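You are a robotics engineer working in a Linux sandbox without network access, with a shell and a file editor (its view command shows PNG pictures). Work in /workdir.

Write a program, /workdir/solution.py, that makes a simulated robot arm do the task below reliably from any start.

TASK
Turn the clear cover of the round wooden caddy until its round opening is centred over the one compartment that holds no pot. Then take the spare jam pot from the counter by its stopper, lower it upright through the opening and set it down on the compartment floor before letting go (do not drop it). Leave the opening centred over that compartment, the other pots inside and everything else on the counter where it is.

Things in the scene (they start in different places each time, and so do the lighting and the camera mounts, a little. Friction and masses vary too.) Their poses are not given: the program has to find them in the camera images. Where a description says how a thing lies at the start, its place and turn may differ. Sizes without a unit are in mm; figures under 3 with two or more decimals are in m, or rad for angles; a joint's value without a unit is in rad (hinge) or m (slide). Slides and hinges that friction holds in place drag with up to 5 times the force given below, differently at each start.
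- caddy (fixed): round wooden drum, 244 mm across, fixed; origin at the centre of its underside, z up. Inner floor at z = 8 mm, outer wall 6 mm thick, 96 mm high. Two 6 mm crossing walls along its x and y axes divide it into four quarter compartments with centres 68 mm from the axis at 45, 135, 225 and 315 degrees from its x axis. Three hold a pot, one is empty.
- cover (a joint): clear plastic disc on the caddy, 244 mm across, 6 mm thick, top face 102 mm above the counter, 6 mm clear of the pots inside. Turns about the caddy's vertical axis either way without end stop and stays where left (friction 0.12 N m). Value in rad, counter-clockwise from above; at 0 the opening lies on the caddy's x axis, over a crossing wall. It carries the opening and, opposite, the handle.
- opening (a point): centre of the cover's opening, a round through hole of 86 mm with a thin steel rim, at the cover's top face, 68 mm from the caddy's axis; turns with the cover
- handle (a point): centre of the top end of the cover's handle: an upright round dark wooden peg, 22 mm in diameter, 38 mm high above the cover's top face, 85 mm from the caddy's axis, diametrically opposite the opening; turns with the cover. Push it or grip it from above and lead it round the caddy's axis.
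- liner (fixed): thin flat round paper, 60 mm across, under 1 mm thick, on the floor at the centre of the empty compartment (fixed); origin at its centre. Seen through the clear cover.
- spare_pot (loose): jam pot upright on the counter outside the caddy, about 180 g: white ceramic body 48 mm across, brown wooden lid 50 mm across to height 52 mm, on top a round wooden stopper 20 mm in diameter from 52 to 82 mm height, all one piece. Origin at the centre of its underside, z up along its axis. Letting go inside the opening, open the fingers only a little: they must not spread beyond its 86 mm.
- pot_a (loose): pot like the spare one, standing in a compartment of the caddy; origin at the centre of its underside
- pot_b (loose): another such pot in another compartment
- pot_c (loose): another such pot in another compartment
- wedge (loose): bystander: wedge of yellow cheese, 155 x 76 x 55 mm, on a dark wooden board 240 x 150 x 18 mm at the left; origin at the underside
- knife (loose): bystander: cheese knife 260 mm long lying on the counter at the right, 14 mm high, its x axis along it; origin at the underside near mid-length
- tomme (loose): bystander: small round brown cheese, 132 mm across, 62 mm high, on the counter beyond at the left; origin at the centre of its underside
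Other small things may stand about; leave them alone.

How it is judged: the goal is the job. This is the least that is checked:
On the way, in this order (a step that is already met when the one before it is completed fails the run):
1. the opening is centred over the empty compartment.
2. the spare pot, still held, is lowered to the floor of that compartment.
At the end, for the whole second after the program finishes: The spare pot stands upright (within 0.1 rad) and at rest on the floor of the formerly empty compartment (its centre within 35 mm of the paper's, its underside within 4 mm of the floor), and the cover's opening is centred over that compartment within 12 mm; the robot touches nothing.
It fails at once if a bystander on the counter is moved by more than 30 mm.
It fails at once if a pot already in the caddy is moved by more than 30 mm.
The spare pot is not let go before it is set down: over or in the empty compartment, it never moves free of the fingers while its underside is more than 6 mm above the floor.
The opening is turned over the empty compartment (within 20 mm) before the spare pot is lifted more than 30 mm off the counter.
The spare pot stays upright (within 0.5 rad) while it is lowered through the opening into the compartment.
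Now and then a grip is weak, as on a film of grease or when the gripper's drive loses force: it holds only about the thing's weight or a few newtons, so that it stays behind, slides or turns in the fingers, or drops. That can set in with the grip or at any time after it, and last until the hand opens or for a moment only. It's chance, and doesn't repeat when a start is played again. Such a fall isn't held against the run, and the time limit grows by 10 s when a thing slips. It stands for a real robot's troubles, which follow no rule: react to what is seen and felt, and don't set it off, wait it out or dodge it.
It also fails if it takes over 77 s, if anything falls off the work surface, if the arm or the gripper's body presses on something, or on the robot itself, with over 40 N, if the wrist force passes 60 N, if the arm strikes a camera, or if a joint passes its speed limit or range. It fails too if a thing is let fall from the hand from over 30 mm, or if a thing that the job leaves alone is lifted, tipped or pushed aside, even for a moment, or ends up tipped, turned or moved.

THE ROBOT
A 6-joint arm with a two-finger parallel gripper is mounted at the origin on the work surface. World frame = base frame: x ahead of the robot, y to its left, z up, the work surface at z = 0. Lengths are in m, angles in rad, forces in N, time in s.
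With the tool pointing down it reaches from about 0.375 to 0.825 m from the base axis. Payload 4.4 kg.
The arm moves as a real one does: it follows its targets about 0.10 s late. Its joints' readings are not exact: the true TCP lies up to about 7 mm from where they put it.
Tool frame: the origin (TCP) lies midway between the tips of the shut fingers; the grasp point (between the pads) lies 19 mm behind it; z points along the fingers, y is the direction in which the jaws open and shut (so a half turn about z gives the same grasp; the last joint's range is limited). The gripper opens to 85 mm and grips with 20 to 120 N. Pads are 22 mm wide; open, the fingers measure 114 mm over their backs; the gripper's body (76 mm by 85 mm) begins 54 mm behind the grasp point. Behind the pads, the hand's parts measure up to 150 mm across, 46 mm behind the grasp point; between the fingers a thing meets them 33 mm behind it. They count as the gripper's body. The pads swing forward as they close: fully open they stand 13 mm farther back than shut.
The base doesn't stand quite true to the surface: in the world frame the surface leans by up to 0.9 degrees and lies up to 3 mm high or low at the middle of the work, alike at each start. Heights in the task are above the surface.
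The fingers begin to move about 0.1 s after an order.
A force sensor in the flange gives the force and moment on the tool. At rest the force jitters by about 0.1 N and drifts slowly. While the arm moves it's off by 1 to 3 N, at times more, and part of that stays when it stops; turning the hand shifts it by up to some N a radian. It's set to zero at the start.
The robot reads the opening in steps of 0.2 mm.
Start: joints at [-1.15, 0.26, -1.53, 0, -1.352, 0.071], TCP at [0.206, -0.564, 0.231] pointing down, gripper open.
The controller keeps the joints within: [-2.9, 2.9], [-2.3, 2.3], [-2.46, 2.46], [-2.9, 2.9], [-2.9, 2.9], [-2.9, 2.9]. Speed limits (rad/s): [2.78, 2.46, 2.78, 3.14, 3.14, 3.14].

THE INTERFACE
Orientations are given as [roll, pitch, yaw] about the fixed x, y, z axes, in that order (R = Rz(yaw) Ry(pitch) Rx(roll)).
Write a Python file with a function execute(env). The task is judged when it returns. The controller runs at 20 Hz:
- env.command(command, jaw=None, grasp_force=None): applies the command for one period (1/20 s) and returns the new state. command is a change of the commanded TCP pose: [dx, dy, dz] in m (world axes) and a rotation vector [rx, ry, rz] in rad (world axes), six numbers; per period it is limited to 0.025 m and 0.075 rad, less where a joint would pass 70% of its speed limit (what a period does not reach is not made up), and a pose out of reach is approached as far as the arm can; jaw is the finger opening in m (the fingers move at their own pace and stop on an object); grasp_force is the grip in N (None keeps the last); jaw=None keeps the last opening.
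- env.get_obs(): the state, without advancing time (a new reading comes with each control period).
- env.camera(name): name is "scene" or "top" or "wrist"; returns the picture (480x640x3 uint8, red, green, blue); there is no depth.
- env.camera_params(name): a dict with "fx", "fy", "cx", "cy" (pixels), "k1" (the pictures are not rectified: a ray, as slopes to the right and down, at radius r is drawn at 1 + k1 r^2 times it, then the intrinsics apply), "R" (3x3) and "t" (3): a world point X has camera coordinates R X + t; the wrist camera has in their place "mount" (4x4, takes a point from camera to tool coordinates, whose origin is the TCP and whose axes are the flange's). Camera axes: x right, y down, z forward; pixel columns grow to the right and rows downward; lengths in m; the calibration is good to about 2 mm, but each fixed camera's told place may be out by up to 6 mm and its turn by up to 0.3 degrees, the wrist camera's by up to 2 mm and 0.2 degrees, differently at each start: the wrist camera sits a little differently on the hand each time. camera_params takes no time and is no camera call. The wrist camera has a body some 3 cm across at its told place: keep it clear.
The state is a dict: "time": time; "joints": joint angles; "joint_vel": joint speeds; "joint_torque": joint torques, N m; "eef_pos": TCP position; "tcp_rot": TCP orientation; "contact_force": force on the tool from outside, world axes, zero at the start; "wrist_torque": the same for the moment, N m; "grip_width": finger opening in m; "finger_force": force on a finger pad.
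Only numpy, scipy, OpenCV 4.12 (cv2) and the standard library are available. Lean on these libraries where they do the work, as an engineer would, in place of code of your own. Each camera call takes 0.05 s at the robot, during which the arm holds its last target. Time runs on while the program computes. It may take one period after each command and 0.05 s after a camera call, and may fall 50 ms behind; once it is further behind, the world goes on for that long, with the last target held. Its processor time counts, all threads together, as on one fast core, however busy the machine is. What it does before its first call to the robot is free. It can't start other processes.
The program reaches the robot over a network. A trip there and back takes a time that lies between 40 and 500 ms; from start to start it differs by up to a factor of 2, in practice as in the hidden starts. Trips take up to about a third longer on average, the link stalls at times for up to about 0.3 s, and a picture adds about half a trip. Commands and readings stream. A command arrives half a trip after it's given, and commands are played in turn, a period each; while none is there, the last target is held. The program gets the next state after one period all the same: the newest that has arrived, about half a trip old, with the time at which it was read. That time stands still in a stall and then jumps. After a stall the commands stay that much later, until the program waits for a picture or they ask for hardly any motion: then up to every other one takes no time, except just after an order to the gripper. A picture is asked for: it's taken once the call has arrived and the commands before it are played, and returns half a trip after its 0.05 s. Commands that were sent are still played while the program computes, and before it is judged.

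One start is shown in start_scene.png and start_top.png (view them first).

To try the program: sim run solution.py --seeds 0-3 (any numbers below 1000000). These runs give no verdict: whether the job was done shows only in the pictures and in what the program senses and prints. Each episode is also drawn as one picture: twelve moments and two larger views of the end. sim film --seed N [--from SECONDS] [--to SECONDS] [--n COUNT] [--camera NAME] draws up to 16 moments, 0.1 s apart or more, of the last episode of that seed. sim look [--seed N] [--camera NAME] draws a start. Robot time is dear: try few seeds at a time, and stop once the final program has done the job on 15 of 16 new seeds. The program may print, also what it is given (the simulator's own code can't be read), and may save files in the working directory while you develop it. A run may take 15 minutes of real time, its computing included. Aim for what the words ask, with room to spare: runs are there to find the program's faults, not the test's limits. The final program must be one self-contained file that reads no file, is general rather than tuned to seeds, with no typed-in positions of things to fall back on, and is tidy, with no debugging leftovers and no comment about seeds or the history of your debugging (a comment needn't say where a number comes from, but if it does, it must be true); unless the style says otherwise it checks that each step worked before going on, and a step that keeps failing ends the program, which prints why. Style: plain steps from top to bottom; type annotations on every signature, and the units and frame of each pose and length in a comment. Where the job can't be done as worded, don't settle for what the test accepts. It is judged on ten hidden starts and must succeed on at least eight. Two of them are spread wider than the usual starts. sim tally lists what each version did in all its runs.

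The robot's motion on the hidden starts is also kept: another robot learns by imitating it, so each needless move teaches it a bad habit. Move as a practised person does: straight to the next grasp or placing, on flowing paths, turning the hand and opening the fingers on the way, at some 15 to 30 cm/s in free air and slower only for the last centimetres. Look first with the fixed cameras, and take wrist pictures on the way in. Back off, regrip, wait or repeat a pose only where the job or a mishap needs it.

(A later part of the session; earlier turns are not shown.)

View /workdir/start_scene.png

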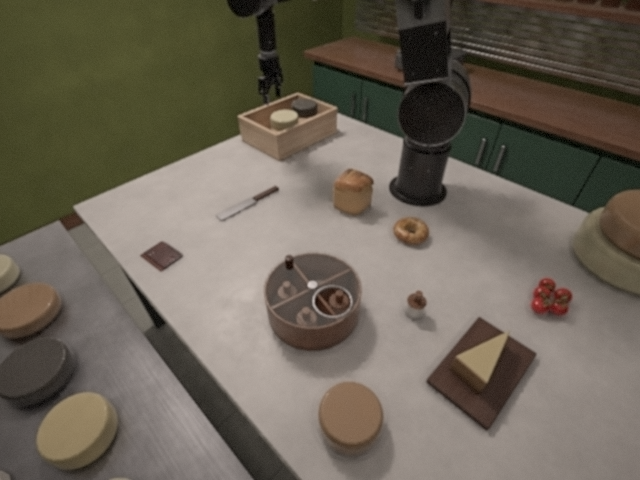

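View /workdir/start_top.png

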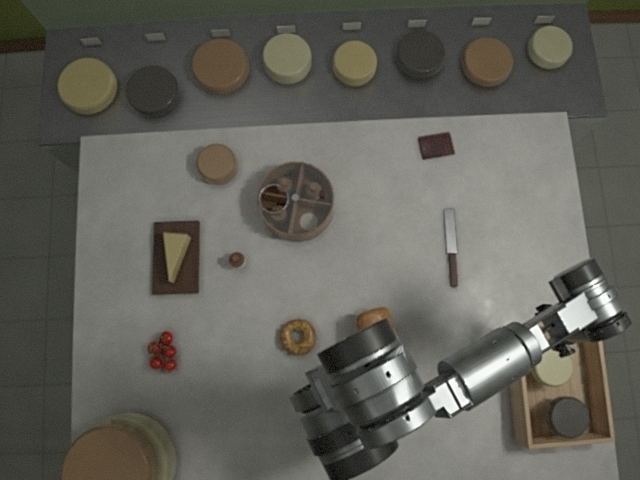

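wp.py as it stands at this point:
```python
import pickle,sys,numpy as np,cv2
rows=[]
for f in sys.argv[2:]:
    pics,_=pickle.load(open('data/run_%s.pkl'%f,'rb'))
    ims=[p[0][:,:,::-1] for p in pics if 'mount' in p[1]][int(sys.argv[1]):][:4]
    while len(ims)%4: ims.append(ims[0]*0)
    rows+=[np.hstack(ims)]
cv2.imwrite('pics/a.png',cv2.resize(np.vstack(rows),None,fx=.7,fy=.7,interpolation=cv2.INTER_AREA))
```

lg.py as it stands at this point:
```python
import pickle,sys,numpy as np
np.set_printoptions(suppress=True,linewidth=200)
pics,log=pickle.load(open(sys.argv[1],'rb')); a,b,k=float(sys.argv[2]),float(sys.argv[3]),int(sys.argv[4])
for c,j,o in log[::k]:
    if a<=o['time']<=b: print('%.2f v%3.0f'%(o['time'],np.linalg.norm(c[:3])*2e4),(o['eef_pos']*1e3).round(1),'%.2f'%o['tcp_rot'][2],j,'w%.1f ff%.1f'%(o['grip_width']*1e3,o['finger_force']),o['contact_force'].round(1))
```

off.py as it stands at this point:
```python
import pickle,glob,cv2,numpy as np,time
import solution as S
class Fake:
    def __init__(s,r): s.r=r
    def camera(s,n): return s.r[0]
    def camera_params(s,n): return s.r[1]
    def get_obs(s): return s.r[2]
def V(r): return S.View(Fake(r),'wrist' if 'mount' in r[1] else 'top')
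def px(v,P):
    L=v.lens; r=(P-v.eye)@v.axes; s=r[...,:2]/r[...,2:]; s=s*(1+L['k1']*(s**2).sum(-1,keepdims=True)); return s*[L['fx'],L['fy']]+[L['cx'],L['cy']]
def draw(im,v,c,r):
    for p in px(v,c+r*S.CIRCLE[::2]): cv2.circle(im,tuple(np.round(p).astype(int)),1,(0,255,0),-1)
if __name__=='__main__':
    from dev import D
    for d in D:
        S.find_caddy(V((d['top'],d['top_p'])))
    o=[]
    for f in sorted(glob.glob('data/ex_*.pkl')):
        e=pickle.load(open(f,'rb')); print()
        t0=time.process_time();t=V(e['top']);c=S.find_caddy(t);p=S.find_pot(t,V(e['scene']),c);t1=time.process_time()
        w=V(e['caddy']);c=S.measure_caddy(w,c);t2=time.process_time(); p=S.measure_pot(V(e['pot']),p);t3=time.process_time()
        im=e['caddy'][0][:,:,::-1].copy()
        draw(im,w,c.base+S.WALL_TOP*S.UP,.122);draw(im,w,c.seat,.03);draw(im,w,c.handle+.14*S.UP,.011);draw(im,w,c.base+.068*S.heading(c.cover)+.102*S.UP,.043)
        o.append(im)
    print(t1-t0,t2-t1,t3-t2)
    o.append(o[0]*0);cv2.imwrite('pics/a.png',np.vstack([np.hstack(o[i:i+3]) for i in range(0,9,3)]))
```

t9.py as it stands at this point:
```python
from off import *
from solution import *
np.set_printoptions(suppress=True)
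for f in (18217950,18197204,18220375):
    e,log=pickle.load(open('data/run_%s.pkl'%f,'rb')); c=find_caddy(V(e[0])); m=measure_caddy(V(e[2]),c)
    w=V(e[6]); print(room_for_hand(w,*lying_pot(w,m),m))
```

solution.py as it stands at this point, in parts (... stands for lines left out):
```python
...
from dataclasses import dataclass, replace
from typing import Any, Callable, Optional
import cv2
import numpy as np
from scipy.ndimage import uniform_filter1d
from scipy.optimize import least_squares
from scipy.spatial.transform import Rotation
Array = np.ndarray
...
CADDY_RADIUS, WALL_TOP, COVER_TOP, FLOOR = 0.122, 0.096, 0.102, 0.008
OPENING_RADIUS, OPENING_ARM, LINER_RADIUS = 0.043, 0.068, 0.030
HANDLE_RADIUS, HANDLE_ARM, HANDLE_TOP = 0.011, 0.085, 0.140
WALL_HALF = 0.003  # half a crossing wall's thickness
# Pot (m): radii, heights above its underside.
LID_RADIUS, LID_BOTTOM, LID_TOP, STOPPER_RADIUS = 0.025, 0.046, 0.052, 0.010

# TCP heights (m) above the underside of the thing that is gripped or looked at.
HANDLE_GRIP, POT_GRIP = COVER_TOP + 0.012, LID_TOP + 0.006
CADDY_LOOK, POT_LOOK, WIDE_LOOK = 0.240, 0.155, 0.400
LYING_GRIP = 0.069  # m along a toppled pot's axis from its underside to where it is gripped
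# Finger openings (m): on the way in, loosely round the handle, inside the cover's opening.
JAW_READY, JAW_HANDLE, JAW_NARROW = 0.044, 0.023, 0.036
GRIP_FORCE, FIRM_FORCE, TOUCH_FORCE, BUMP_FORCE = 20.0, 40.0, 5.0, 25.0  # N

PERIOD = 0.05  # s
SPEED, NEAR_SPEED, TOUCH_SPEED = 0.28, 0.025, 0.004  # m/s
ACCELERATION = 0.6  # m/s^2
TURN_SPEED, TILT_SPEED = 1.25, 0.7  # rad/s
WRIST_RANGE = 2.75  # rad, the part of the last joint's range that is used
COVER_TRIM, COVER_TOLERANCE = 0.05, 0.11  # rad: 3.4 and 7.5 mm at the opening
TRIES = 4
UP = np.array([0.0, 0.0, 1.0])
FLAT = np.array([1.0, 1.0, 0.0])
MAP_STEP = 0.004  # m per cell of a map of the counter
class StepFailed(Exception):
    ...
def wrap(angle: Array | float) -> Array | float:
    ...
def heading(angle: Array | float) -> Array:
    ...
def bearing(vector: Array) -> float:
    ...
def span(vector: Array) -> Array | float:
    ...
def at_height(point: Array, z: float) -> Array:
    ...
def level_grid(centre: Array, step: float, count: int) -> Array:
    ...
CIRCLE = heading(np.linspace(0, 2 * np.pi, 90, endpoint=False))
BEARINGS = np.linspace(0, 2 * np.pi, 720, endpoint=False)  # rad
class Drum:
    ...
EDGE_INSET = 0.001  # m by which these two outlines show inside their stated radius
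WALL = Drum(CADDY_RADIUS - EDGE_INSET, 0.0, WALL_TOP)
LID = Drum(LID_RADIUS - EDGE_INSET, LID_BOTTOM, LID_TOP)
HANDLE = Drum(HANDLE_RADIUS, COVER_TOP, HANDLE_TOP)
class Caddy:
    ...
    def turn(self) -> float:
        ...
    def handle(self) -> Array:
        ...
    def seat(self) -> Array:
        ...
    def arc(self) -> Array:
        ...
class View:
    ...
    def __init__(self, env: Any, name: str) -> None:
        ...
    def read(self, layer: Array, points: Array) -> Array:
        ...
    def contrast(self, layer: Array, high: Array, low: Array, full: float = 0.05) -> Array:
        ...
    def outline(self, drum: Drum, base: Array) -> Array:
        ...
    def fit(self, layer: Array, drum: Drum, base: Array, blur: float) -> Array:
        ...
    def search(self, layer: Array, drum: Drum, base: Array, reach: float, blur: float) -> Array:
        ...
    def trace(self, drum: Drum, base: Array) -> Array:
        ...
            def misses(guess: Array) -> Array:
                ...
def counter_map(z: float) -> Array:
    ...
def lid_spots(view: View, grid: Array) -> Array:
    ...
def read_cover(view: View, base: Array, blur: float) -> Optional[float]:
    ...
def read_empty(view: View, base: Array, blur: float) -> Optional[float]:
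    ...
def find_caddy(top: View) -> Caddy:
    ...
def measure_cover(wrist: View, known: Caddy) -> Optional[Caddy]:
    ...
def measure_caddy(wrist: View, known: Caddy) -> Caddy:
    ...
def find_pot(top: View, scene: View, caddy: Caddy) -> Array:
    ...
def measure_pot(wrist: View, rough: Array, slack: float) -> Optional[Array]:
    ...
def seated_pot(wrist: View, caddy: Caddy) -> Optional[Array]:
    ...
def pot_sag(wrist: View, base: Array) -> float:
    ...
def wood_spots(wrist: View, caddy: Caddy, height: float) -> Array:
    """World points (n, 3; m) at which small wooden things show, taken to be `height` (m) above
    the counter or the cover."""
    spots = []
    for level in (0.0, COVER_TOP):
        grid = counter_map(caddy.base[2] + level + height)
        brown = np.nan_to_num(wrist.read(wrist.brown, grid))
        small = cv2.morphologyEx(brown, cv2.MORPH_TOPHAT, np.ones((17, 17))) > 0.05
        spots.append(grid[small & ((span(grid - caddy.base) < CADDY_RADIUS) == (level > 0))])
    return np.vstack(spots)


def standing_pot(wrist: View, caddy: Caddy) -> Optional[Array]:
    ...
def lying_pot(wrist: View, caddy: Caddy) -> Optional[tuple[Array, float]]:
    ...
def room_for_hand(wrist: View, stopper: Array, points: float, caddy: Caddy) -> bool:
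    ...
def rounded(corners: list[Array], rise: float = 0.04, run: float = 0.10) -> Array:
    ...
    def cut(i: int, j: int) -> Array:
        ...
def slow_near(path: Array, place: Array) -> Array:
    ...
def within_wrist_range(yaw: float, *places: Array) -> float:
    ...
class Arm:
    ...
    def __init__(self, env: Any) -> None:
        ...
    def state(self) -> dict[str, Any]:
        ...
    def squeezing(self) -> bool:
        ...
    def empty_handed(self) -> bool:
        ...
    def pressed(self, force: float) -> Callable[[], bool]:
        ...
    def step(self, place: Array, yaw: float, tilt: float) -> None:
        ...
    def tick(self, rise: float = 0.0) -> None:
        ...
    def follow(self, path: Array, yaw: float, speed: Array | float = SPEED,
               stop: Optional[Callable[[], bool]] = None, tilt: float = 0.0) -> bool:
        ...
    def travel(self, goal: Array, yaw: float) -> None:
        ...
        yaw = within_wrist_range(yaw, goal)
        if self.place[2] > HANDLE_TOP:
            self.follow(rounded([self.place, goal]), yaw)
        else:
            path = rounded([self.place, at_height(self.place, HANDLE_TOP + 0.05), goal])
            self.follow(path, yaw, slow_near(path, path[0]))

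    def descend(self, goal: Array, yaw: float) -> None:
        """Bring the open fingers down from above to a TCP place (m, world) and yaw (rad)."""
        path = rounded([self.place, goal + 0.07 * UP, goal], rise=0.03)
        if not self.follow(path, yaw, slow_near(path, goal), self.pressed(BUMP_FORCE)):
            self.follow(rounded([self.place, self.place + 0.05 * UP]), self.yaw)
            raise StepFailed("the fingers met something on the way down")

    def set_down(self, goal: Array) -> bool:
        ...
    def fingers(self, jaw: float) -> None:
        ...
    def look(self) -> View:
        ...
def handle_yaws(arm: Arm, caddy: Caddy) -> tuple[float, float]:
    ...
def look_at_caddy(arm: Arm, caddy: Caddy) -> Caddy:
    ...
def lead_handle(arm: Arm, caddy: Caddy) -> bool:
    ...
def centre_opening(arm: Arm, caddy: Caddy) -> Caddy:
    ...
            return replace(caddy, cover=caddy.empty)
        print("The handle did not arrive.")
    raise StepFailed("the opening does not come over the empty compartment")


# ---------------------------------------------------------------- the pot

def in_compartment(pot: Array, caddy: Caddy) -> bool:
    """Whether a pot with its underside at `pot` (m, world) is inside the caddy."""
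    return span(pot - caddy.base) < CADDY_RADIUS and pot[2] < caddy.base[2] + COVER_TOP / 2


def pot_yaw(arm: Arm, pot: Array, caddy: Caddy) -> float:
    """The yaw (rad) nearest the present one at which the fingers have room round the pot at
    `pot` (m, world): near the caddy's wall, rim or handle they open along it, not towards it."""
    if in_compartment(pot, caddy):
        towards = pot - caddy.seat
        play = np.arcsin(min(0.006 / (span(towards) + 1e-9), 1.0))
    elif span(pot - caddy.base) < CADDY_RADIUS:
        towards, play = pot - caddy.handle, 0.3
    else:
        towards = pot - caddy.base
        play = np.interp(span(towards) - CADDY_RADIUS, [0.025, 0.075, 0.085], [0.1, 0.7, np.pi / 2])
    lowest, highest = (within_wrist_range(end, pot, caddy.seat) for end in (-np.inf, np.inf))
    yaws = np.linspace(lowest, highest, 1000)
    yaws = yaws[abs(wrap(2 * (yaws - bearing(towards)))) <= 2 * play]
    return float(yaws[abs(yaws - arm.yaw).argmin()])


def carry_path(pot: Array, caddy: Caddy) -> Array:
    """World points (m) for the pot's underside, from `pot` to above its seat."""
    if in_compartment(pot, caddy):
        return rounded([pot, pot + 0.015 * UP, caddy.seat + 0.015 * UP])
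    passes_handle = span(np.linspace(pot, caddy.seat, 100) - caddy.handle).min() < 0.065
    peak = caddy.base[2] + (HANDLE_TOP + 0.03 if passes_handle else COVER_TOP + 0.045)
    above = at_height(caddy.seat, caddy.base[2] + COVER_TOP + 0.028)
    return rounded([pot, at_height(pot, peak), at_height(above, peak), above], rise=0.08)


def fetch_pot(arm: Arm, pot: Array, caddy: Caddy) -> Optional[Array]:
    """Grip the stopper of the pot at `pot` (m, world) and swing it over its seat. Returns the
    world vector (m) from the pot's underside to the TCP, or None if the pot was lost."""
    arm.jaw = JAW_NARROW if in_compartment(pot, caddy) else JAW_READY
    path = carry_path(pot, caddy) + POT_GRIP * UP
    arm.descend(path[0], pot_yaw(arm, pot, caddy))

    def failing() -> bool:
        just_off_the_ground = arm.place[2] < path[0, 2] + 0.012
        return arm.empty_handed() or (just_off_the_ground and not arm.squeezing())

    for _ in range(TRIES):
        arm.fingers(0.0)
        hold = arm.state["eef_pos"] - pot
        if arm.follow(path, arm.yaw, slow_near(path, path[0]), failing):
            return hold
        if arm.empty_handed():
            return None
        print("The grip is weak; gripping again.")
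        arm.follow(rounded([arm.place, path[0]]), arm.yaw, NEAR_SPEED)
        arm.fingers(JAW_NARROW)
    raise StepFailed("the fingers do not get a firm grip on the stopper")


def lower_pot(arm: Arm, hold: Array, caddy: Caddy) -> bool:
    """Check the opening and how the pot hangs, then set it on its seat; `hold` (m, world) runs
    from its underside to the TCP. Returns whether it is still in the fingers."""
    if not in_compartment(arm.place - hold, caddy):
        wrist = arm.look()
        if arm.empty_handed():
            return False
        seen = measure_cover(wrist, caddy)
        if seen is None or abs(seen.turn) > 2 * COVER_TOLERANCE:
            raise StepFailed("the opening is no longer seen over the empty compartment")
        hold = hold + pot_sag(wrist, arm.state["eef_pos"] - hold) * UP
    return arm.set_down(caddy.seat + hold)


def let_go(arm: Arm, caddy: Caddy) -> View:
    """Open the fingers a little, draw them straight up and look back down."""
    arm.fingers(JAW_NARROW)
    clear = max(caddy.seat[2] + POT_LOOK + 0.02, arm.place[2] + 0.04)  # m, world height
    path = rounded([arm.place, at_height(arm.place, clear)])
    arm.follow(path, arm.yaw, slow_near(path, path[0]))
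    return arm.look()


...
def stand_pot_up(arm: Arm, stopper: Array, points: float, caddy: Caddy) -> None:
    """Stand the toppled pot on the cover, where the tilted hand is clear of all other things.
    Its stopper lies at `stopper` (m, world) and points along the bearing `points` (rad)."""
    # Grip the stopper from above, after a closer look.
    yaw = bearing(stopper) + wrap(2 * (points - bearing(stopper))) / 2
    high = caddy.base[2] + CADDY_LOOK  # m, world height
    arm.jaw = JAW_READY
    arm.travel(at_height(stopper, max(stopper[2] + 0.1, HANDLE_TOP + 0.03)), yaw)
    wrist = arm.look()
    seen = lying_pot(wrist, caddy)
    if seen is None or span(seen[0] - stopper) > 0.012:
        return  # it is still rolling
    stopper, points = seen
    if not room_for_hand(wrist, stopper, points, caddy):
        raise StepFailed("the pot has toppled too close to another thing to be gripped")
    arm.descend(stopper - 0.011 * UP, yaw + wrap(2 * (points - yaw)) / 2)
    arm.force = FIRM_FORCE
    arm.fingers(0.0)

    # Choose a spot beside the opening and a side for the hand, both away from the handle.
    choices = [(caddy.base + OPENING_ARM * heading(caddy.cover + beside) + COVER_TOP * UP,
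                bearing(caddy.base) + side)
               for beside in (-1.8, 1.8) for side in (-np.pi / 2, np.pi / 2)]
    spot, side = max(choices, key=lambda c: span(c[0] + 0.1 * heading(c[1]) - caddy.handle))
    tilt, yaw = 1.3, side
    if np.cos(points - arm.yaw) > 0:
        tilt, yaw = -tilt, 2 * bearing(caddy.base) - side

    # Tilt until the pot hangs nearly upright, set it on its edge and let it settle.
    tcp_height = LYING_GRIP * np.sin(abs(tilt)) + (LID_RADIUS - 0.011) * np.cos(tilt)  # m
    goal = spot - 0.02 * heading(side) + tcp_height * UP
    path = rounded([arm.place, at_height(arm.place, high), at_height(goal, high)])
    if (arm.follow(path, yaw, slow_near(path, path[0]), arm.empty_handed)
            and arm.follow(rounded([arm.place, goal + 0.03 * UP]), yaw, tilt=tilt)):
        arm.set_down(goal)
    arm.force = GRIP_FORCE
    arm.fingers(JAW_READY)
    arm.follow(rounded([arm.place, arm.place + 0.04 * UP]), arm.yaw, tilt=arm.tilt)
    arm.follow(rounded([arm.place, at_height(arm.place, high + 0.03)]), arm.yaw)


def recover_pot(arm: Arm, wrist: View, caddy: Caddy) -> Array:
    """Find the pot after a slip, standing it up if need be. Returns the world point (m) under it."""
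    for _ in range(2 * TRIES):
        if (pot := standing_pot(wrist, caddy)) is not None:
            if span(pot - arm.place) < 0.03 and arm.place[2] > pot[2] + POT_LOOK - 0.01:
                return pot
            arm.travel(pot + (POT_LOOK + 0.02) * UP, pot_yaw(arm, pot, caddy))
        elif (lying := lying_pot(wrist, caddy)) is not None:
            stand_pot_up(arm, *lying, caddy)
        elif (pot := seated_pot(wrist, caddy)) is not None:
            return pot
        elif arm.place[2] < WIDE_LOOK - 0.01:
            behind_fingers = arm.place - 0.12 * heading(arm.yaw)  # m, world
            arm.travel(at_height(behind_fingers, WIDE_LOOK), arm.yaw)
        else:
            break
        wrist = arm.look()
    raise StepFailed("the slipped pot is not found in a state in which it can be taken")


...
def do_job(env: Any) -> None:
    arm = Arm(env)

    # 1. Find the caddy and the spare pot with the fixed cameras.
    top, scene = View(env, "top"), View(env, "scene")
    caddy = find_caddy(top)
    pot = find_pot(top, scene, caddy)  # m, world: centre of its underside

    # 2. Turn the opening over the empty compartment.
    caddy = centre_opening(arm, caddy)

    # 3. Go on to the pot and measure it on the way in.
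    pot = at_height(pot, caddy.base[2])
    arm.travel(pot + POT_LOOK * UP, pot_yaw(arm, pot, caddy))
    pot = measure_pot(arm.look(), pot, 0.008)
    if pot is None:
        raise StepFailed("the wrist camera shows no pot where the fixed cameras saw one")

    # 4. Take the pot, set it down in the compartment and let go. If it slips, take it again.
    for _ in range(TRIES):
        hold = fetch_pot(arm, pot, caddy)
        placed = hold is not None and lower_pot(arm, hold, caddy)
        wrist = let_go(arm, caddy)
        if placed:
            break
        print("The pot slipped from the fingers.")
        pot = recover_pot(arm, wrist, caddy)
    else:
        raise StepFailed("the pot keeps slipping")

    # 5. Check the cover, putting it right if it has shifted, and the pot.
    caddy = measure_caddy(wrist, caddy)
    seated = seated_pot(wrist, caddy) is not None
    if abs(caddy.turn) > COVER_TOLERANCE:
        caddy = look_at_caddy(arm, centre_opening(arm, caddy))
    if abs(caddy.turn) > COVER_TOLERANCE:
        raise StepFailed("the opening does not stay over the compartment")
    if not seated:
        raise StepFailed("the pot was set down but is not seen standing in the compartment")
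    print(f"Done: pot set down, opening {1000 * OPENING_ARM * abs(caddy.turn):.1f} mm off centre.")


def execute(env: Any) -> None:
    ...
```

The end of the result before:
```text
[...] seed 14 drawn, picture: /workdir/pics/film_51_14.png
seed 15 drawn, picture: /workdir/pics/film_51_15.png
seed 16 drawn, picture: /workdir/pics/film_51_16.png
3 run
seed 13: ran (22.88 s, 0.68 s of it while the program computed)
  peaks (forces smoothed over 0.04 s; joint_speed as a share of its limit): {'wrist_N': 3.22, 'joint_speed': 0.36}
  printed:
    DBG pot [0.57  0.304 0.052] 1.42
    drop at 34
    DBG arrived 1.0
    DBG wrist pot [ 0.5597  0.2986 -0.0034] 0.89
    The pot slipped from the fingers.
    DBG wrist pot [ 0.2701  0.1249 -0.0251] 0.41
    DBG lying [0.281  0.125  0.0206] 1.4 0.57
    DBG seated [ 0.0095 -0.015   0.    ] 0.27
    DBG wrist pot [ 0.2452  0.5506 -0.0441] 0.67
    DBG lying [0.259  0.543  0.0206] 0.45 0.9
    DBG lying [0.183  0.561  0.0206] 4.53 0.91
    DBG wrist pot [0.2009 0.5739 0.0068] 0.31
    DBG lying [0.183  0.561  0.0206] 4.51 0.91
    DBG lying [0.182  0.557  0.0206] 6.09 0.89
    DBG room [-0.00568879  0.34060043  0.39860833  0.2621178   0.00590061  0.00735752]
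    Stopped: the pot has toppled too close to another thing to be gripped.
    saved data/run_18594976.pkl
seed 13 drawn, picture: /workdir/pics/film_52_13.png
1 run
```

```bash
cd /workdir; python3 wp.py 3 18557282 18554090 18594976; python3 lg.py data/run_18557282.pkl 16.6 19 2; echo; python3 lg.py data/run_18554090.pkl 16.4 19 1; echo; python3 lg.py data/run_18567277.pkl 11.3 14 2
```

View /workdir/pics/a.png

```text
16.79 v 10 [563.3 124.6 197.9] -2.00 0.036 w35.9 ff0.0 [ 1.5 -1.6  0.8]
16.89 v 45 [563.  124.5 196.9] -2.00 0.036 w35.9 ff0.0 [ 1.6 -2.1  0.4]
16.99 v100 [562.9 124.4 196.4] -1.98 0.036 w35.9 ff0.0 [ 1.7 -2.1  2. ]
17.08 v123 [560.7 124.4 194.1] -1.95 0.036 w35.9 ff0.0 [ 0.1 -1.8  1. ]
17.19 v123 [558.4 125.8 186. ] -1.85 0.036 w35.9 ff0.0 [ 0.1 -1.1  1.2]
17.29 v123 [554.2 127.  174.5] -1.73 0.036 w35.9 ff0.0 [-0.3 -1.1  0.4]
17.39 v123 [549.9 128.1 162. ] -1.61 0.036 w35.9 ff0.0 [-0.8 -2.   1.3]
17.49 v123 [546.6 129.3 150. ] -1.48 0.036 w35.9 ff0.0 [ 0.6 -1.6 -0.7]
17.59 v123 [544.  130.5 138.1] -1.36 0.036 w35.9 ff0.0 [ 0.2 -1.2  1.5]
17.69 v123 [541.9 131.3 126.1] -1.23 0.036 w35.9 ff0.0 [-0.7  1.1  0.9]
17.78 v119 [540.5 131.9 115. ] -1.12 0.036 w35.9 ff0.0 [-0.8 -0.   0.5]
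17.89 v 91 [540.  132.  101.8] -0.98 0.036 w35.9 ff0.0 [-1.6  0.5  1.5]

16.51 v  5 [579.6 -82.4 197.1] -1.40 0.036 w35.9 ff0.0 [-0.9  0.3 -0.2]
16.56 v 20 [579.5 -82.4 196.5] -1.40 0.036 w35.9 ff0.0 [-1.1 -0.4  0. ]
16.61 v 45 [579.3 -82.4 196. ] -1.40 0.036 w35.9 ff0.0 [-0.9 -0.2  0.1]
16.66 v 75 [579.2 -82.4 195.5] -1.40 0.036 w35.9 ff0.0 [-0.7 -0.4 -0.5]
16.70 v105 [579.1 -82.4 195.2] -1.40 0.036 w35.9 ff0.0 [-0.9 -0.3  0.2]
16.76 v135 [579.  -82.4 194.7] -1.40 0.036 w35.9 ff0.0 [-0.9 -0.6  0.8]
16.81 v165 [578.2 -82.3 193.4] -1.40 0.036 w35.9 ff0.0 [-1.9 -0.5  1.9]
16.86 v195 [578.5 -82.4 190.4] -1.40 0.036 w35.9 ff0.0 [-1.  -1.2  1.5]
16.91 v225 [578.8 -82.4 185.4] -1.40 0.036 w35.9 ff0.0 [-1.2 -0.8  1.1]
16.96 v243 [578.2 -82.3 178.4] -1.40 0.036 w35.9 ff0.0 [-1.6 -0.8  1. ]
17.01 v241 [577.  -82.3 169.7] -1.41 0.036 w35.9 ff0.0 [-1.4  0.4  0.6]
17.06 v220 [575.7 -82.2 159.6] -1.41 0.036 w35.9 ff0.0 [-1.   0.1  0.3]
17.11 v190 [574.7 -81.8 148.4] -1.41 0.036 w35.9 ff0.0 [-1.3 -1.   1. ]
17.16 v160 [573.8 -81.2 136.4] -1.41 0.036 w35.9 ff0.0 [-0.4  0.1  0.7]
17.21 v133 [572.7 -80.7 124. ] -1.41 0.036 w35.9 ff0.0 [-1.2  0.4  0.7]
17.26 v109 [571.6 -80.4 112. ] -1.41 0.036 w35.9 ff0.0 [-1.8 -0.5  0.2]
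17.31 v 89 [570.5 -80.2 101. ] -1.41 0.036 w35.9 ff0.0 [-1.5  0.  -0.4]

11.32 v  5 [532.2 324.1  55.9] -0.09 0.0 w19.0 ff22.5 [ 0.1  3.2 12.9]
11.42 v 22 [532.3 324.1  55.8] -0.09 0.0 w19.0 ff22.5 [-0.   3.  12.7]
11.51 v 42 [532.2 324.   55.7] -0.09 0.0 w19.0 ff21.3 [ 0.4  0.4 -0.7]
11.62 v 63 [532.2 324.1  55.7] -0.09 0.0 w19.3 ff13.1 [ 0.7  0.3 -1.1]
11.72 v 13 [530.8 323.   56. ] -0.09 0.0 w19.5 ff12.4 [ 1.4  0.3 -1.3]
11.82 v 25 [529.  321.8  58.9] -0.09 0.0 w19.5 ff11.2 [ 1.  -0.2 -1.8]
11.92 v 25 [530.  322.5  62.1] -0.09 0.0 w19.5 ff9.8 [ 0.4  0.3 -1.4]
12.02 v 25 [530.2 322.6  62.6] -0.09 0.0 w19.3 ff11.1 [ 0.4  0.2 -0.9]
12.12 v 20 [530.2 322.6  62.6] -0.09 0.0 w19.3 ff12.4 [-0.5 -0.1  0.2]
12.22 v  4 [531.8 323.8  61.6] -0.09 0.0 w19.3 ff13.0 [ 0.5 -0.1  0.8]
12.32 v  0 [532.1 324.   58.6] -0.09 0.036 w19.3 ff14.7 [0.6 0.6 1.6]
12.42 v  0 [531.6 323.6  55.6] -0.09 0.036 w19.8 ff3.9 [0.7 0.6 0.4]
12.52 v  0 [531.3 323.4  54.3] -0.09 0.036 w33.8 ff0.0 [1.2 0.7 0.2]
12.62 v  0 [531.4 323.5  54.2] -0.09 0.0 w35.9 ff0.0 [ 1.3  0.6 -0.1]
12.72 v  0 [531.4 323.5  54.2] -0.09 0.0 w35.9 ff0.0 [ 1.1  0.6 -0.2]
12.81 v  0 [531.4 323.5  54.2] -0.09 0.0 w30.0 ff0.0 [ 1.   0.6 -0.1]
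12.92 v  0 [531.5 323.6  54.3] -0.09 0.0 w19.3 ff20.9 [0.4 1.8 4.8]
13.02 v 11 [531.5 323.6  54.3] -0.09 0.0 w19.3 ff20.9 [0.8 2.  4.4]
13.12 v 30 [531.5 323.6  54.3] -0.09 0.0 w19.3 ff20.9 [0.4 1.8 4.2]
13.22 v 52 [531.5 323.6  54.3] -0.09 0.0 w19.3 ff20.9 [0.5 1.9 4.5]
13.32 v 77 [531.8 323.8  55.1] -0.09 0.0 w19.3 ff20.2 [ 0.5  1.  -2.4]
13.42 v116 [529.9 322.5  59. ] -0.09 0.0 w19.3 ff20.2 [-0.4  0.2 -3.8]
13.52 v169 [528.9 321.7  67. ] -0.09 0.0 w19.3 ff20.2 [-0.  -0.4 -2.9]
13.62 v229 [529.8 322.3  80.2] -0.09 0.0 w19.3 ff20.2 [ 0.9 -0.1 -3.6]
13.72 v272 [530.7 323.   98. ] -0.09 0.0 w19.3 ff20.2 [ 0.8 -1.4 -3.1]
13.82 v279 [530.9 323.  120.4] -0.09 0.0 w19.3 ff20.2 [ 1.2  0.7 -4.2]
13.92 v279 [531.  320.4 146.6] -0.09 0.0 w19.3 ff20.2 [ 1.7  1.3 -3.5]
```

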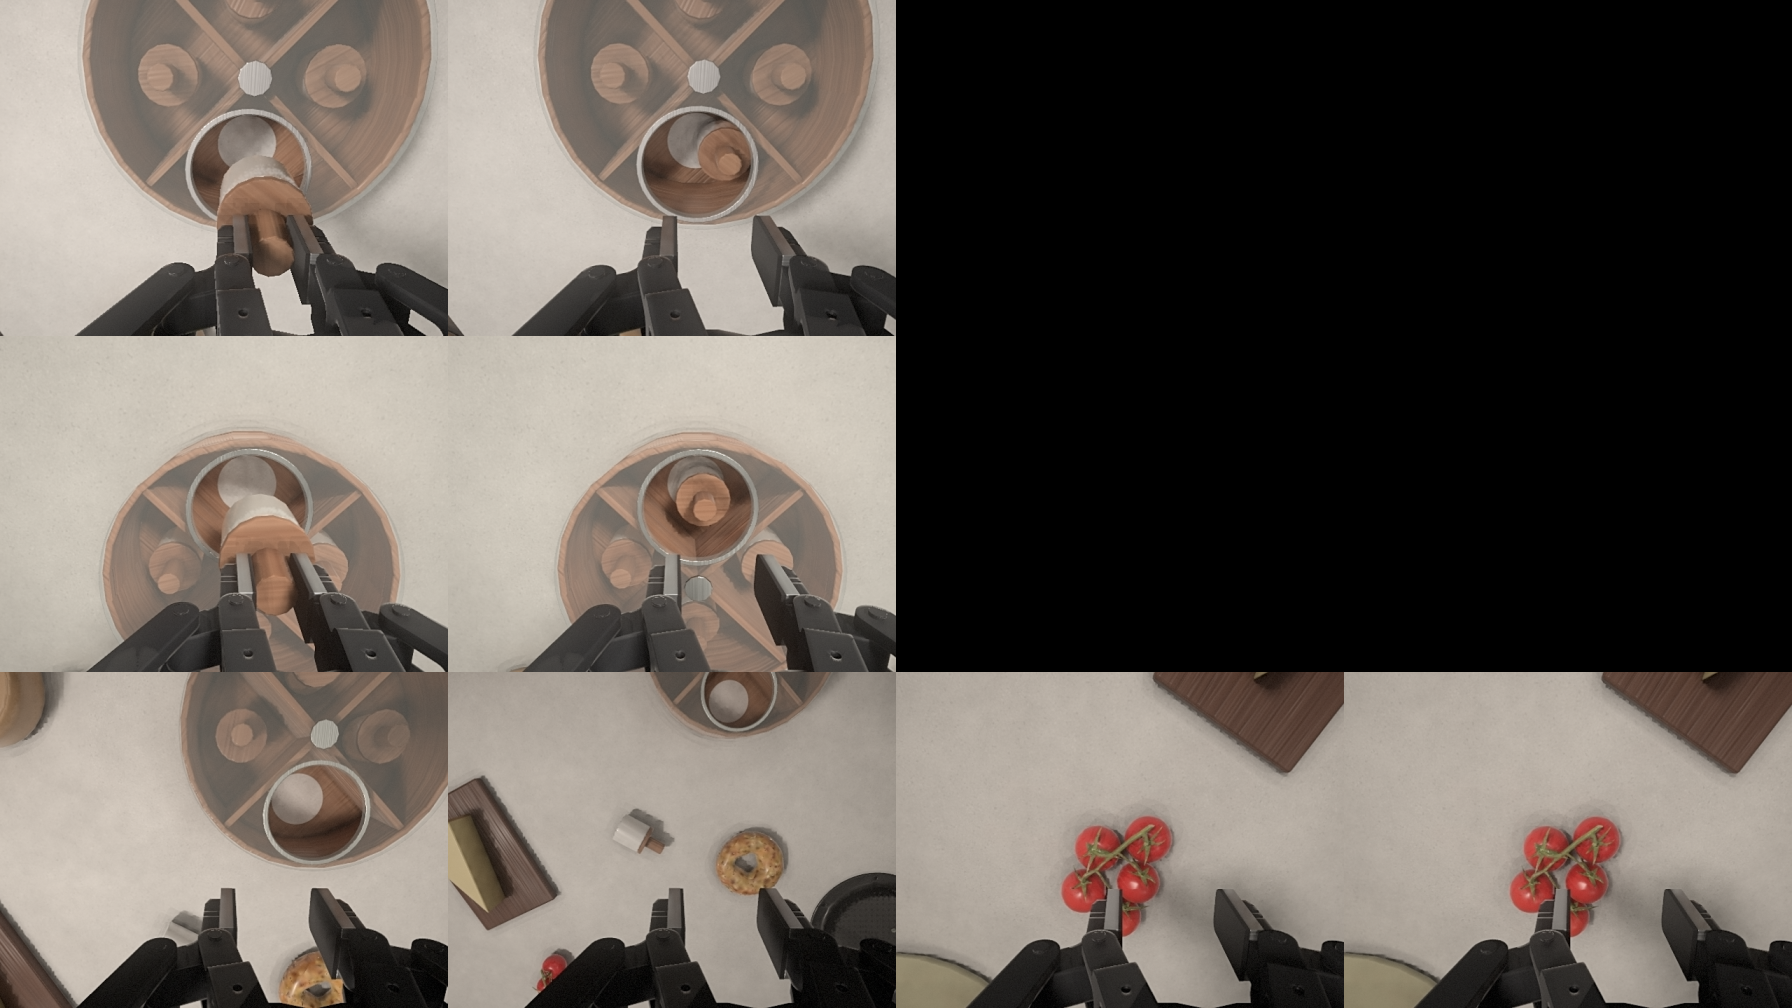

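```bash
cd /workdir; python3 - <<'E'
s=open('solution.py').read()
def between(a,b,new):
    global s
    i=s.index(a); j=s.index(b,i) if b else len(s)
    s=s[:i]+new+s[j:]
def rep(a,b):
    global s
    assert a in s,a
    s=s.replace(a,b)
rep("        spots.append(","        small &= cv2.dilate(brown, np.ones((5, 5))) < 0.4  # anything redder is not wood\n        spots.append(")
between("def in_compartment","def pot_yaw","")
between("    if in_compartment(pot, caddy):\n        towards","span(pot - caddy.base) < CADDY_RADIUS:\n        towards, play","    if ")
rep("near the caddy's wall, rim or handle","near the caddy's wall or handle")
between("    if in_compartment(pot, caddy):\n        return rounded","    passes_handle","")
rep("JAW_NARROW if in_compartment(pot, caddy) else JAW_READY","JAW_READY")
between("    if not in_compartment(arm.place - hold","def let_go",'''    wrist = arm.look()
    if arm.empty_handed():
        return False
    seen = measure_cover(wrist, caddy)
    if seen is None or abs(seen.turn) > 2 * COVER_TOLERANCE:
        raise StepFailed("the opening is no longer seen over the empty compartment")
    return arm.set_down(caddy.seat + hold + pot_sag(wrist, arm.state["eef_pos"] - hold) * UP)


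''')
rep("def recover_pot",'''def reseat_pot(arm: Arm, pot: Array, caddy: Caddy) -> bool:
    """Take the pot that fell into its compartment and stands at `pot` (m, world), and set it down
    in the middle. Returns whether it is still in the fingers."""
    arm.jaw = JAW_SLIM
    yaw = bearing(pot) + wrap(2 * (bearing(pot - caddy.seat) - bearing(pot))) / 2
    arm.travel(at_height(caddy.seat, caddy.base[2] + HANDLE_TOP + 0.015), yaw)
    wrist = arm.look()
    caddy = measure_caddy(wrist, caddy)
    middle = caddy.base + OPENING_ARM * heading(caddy.cover) + FLOOR * UP  # m, world
    pot = seated_pot(wrist, caddy)
    if pot is None or span(pot - middle) > 0.021:
        raise StepFailed("the pot fell into its compartment and stands out of the fingers' reach")

    # The hand keeps to the opening's middle as far as the pads' width allows.
    slack = np.clip((pot - middle) @ heading(yaw), -0.008, 0.008) * heading(yaw)  # m, world
    grip = pot - slack + POT_GRIP * UP
    arm.descend(grip, yaw, top_speed=0.06)
    arm.fingers(0.0)
    hold = arm.state["eef_pos"] - pot
    path = rounded([grip, grip + 0.01 * UP, middle + hold + 0.01 * UP])
    return arm.follow(path, yaw, NEAR_SPEED, arm.empty_handed) and arm.set_down(middle + hold)


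def recover_pot''')
rep('''    def descend(self, goal: Array, yaw: float) -> None:
        """Bring the open fingers down from above to a TCP place (m, world) and yaw (rad)."""
''','''    def descend(self, goal: Array, yaw: float, top_speed: float = SPEED) -> None:
        """Bring the open fingers down from above to a TCP place (m, world) and yaw (rad), at up
        to `top_speed` (m/s)."""
''')
rep("        if not self.follow(path, yaw, slow_near(path, goal), self","        speed = np.minimum(slow_near(path, goal), top_speed)\n        if not self.follow(path, yaw, speed, self")
rep('''# Finger openings (m): on the way in, loosely round the handle, inside the cover's opening.
JAW_READY, JAW_HANDLE, JAW_NARROW = 0.044, 0.023, 0.036''','''# Finger openings (m): on the way in, round the handle, leaving and entering the cover's opening.
JAW_READY, JAW_HANDLE, JAW_NARROW, JAW_SLIM = 0.044, 0.023, 0.034, 0.031''')
rep('''        hold = fetch_pot(arm, pot, caddy)
        placed = hold is not None and lower_pot(arm, hold, caddy)
''','''        if np.linalg.norm(pot - caddy.seat) < OPENING_RADIUS:
            placed = reseat_pot(arm, pot, caddy)
        else:
            hold = fetch_pot(arm, pot, caddy)
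            placed = hold is not None and lower_pot(arm, hold, caddy)
''')
open('solution.py','w').write(s)
E
cat > t9.py <<'E'
from off import *
from solution import *
np.set_printoptions(suppress=True)
for f,i in (('data/run_18594976',6),('old/run_18217950',5),('old/run_18217950',6),('old/run_18217950',7),('old/run_18220375',5),('old/run_18220375',6),('old/run_18220375',7),('old/run_17644615',7),('old/run_17652380',7)):
    e,log=pickle.load(open(f+'.pkl','rb')); c=find_caddy(V(e[0])); m=measure_caddy(V(e[2]),c)
    w=V(e[i]); print(f,i,standing_pot(w,m),lying_pot(w,m))
E
python3 t9.py | grep -v DBG; mv data/run_* old/; sed -i 's/\[2,7\]/[2]/' drop2.py; cat solution.py tail.py drop2.py > run.py; sim run run.py --seeds 15-17 | grep -v -E "DBG (empty|cover)"
```

```text
data/run_18594976 6 None (array([0.346     , 0.24      , 0.02059648]), 3.605191429188092)
old/run_18217950 5 None (array([0.393     , 0.038     , 0.02095526]), 4.477856055185257)
old/run_18217950 6 None (array([0.398     , 0.04      , 0.02095526]), 4.537856055185257)
old/run_18217950 7 [ 0.5148567  -0.26508556  0.09795526] None
old/run_18220375 5 None (array([0.553     , 0.181     , 0.02028925]), 1.8798621771937625)
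old/run_18220375 6 None (array([0.553     , 0.178     , 0.02028925]), 1.9198621771937625)
old/run_18220375 7 [ 0.70375571 -0.06434424  0.09728925] (array([ 0.665     , -0.011     ,  0.12228925]), 6.168652381980153)
old/run_17644615 7 [ 0.45306496  0.03507971 -0.00402156] None
old/run_17652380 7 [ 0.39923629  0.39853309 -0.00340499] None
seed 15: ran (19.83 s, 0.3 s of it while the program computed)
  peaks (forces smoothed over 0.04 s; joint_speed as a share of its limit): {'wrist_N': 11.66, 'joint_speed': 0.41}
  printed:
    DBG pot [0.618 0.276 0.052] 1.42
    drop at 2
    DBG arrived 2.5
    DBG wrist pot [ 0.6189  0.2719 -0.0044] 0.88
    DBG sag 0.0025 0.66
    DBG touch 0.0875 14.95
    The pot slipped from the fingers.
    DBG wrist pot [0.559  0.1123 0.1007] 0.27
    DBG lying [0.589  0.104  0.1244] 4.19 0.53
    DBG seated [-0.0215  0.009   0.    ] 0.84
    DBG seated [-0.022   0.0105  0.    ] 0.88
    Stopped: the pot fell into its compartment and stands out of the fingers' reach.
    saved data/run_18873895.pkl
seed 16: ran (26.4 s, 0.33 s of it while the program computed)
  peaks (forces smoothed over 0.04 s; joint_speed as a share of its limit): {'wrist_N': 11.52, 'joint_speed': 0.43}
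  printed:
    DBG pot [0.382 0.328 0.052] 1.4
    drop at 2
    DBG arrived -0.5
    DBG wrist pot [ 0.3816  0.3312 -0.0006] 0.9
    DBG sag -0.0025 0.72
    DBG touch 0.0901 14.6917
    The pot slipped from the fingers.
    DBG wrist pot [ 0.5815 -0.1029  0.102 ] 0.49
    DBG lying [ 0.565  -0.104   0.1232] 5.25 0.53
    DBG seated [-0.0015 -0.001   0.    ] 0.89
    DBG seated [-0.0025 -0.0035  0.    ] 0.98
    DBG touch -0.0001 23.125
    DBG seated [0.0055 0.002  0.    ] 0.87
    Done: pot set down, opening 3.0 mm off centre.
    saved data/run_18879008.pkl
seed 17: ran (34.32 s, 0.48 s of it while the program computed)
  peaks (forces smoothed over 0.04 s; joint_speed as a share of its limit): {'wrist_N': 16.08, 'joint_speed': 0.42}
  printed:
    DBG pot [0.45  0.344 0.052] 1.4
    drop at 2
    DBG arrived 1.5
    DBG wrist pot [ 0.4508  0.3351 -0.004 ] 0.9
    DBG sag -0.0065 0.71
    DBG touch 0.0899 16.9083
    The pot slipped from the fingers.
    DBG wrist pot [ 0.5561 -0.1513  0.0971] 0.31
    DBG lying [ 0.591 -0.14   0.122] 0.82 0.54
    DBG seated [ 0.     -0.0115  0.    ] 0.94
    DBG seated [ 0.0005 -0.01    0.    ] 0.91
    The pot slipped from the fingers.
    DBG wrist pot [ 0.5676 -0.149   0.1014] 0.29
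    DBG lying [ 0.723 -0.099  0.122] 0.04 0.59
    DBG seated [ 0.0015 -0.022   0.    ] 0.73
    DBG seated [ 0.001  -0.0195  0.    ] 0.7
    DBG touch 0.0001 30.9417
    DBG seated [-0.001  0.001  0.   ] 0.95
    Done: pot set down, opening 1.8 mm off centre.
    saved data/run_18893578.pkl
seed 15 drawn, picture: /workdir/pics/film_55_15.png
seed 16 drawn, picture: /workdir/pics/film_55_16.png
seed 17 drawn, picture: /workdir/pics/film_55_17.png
3 run
```

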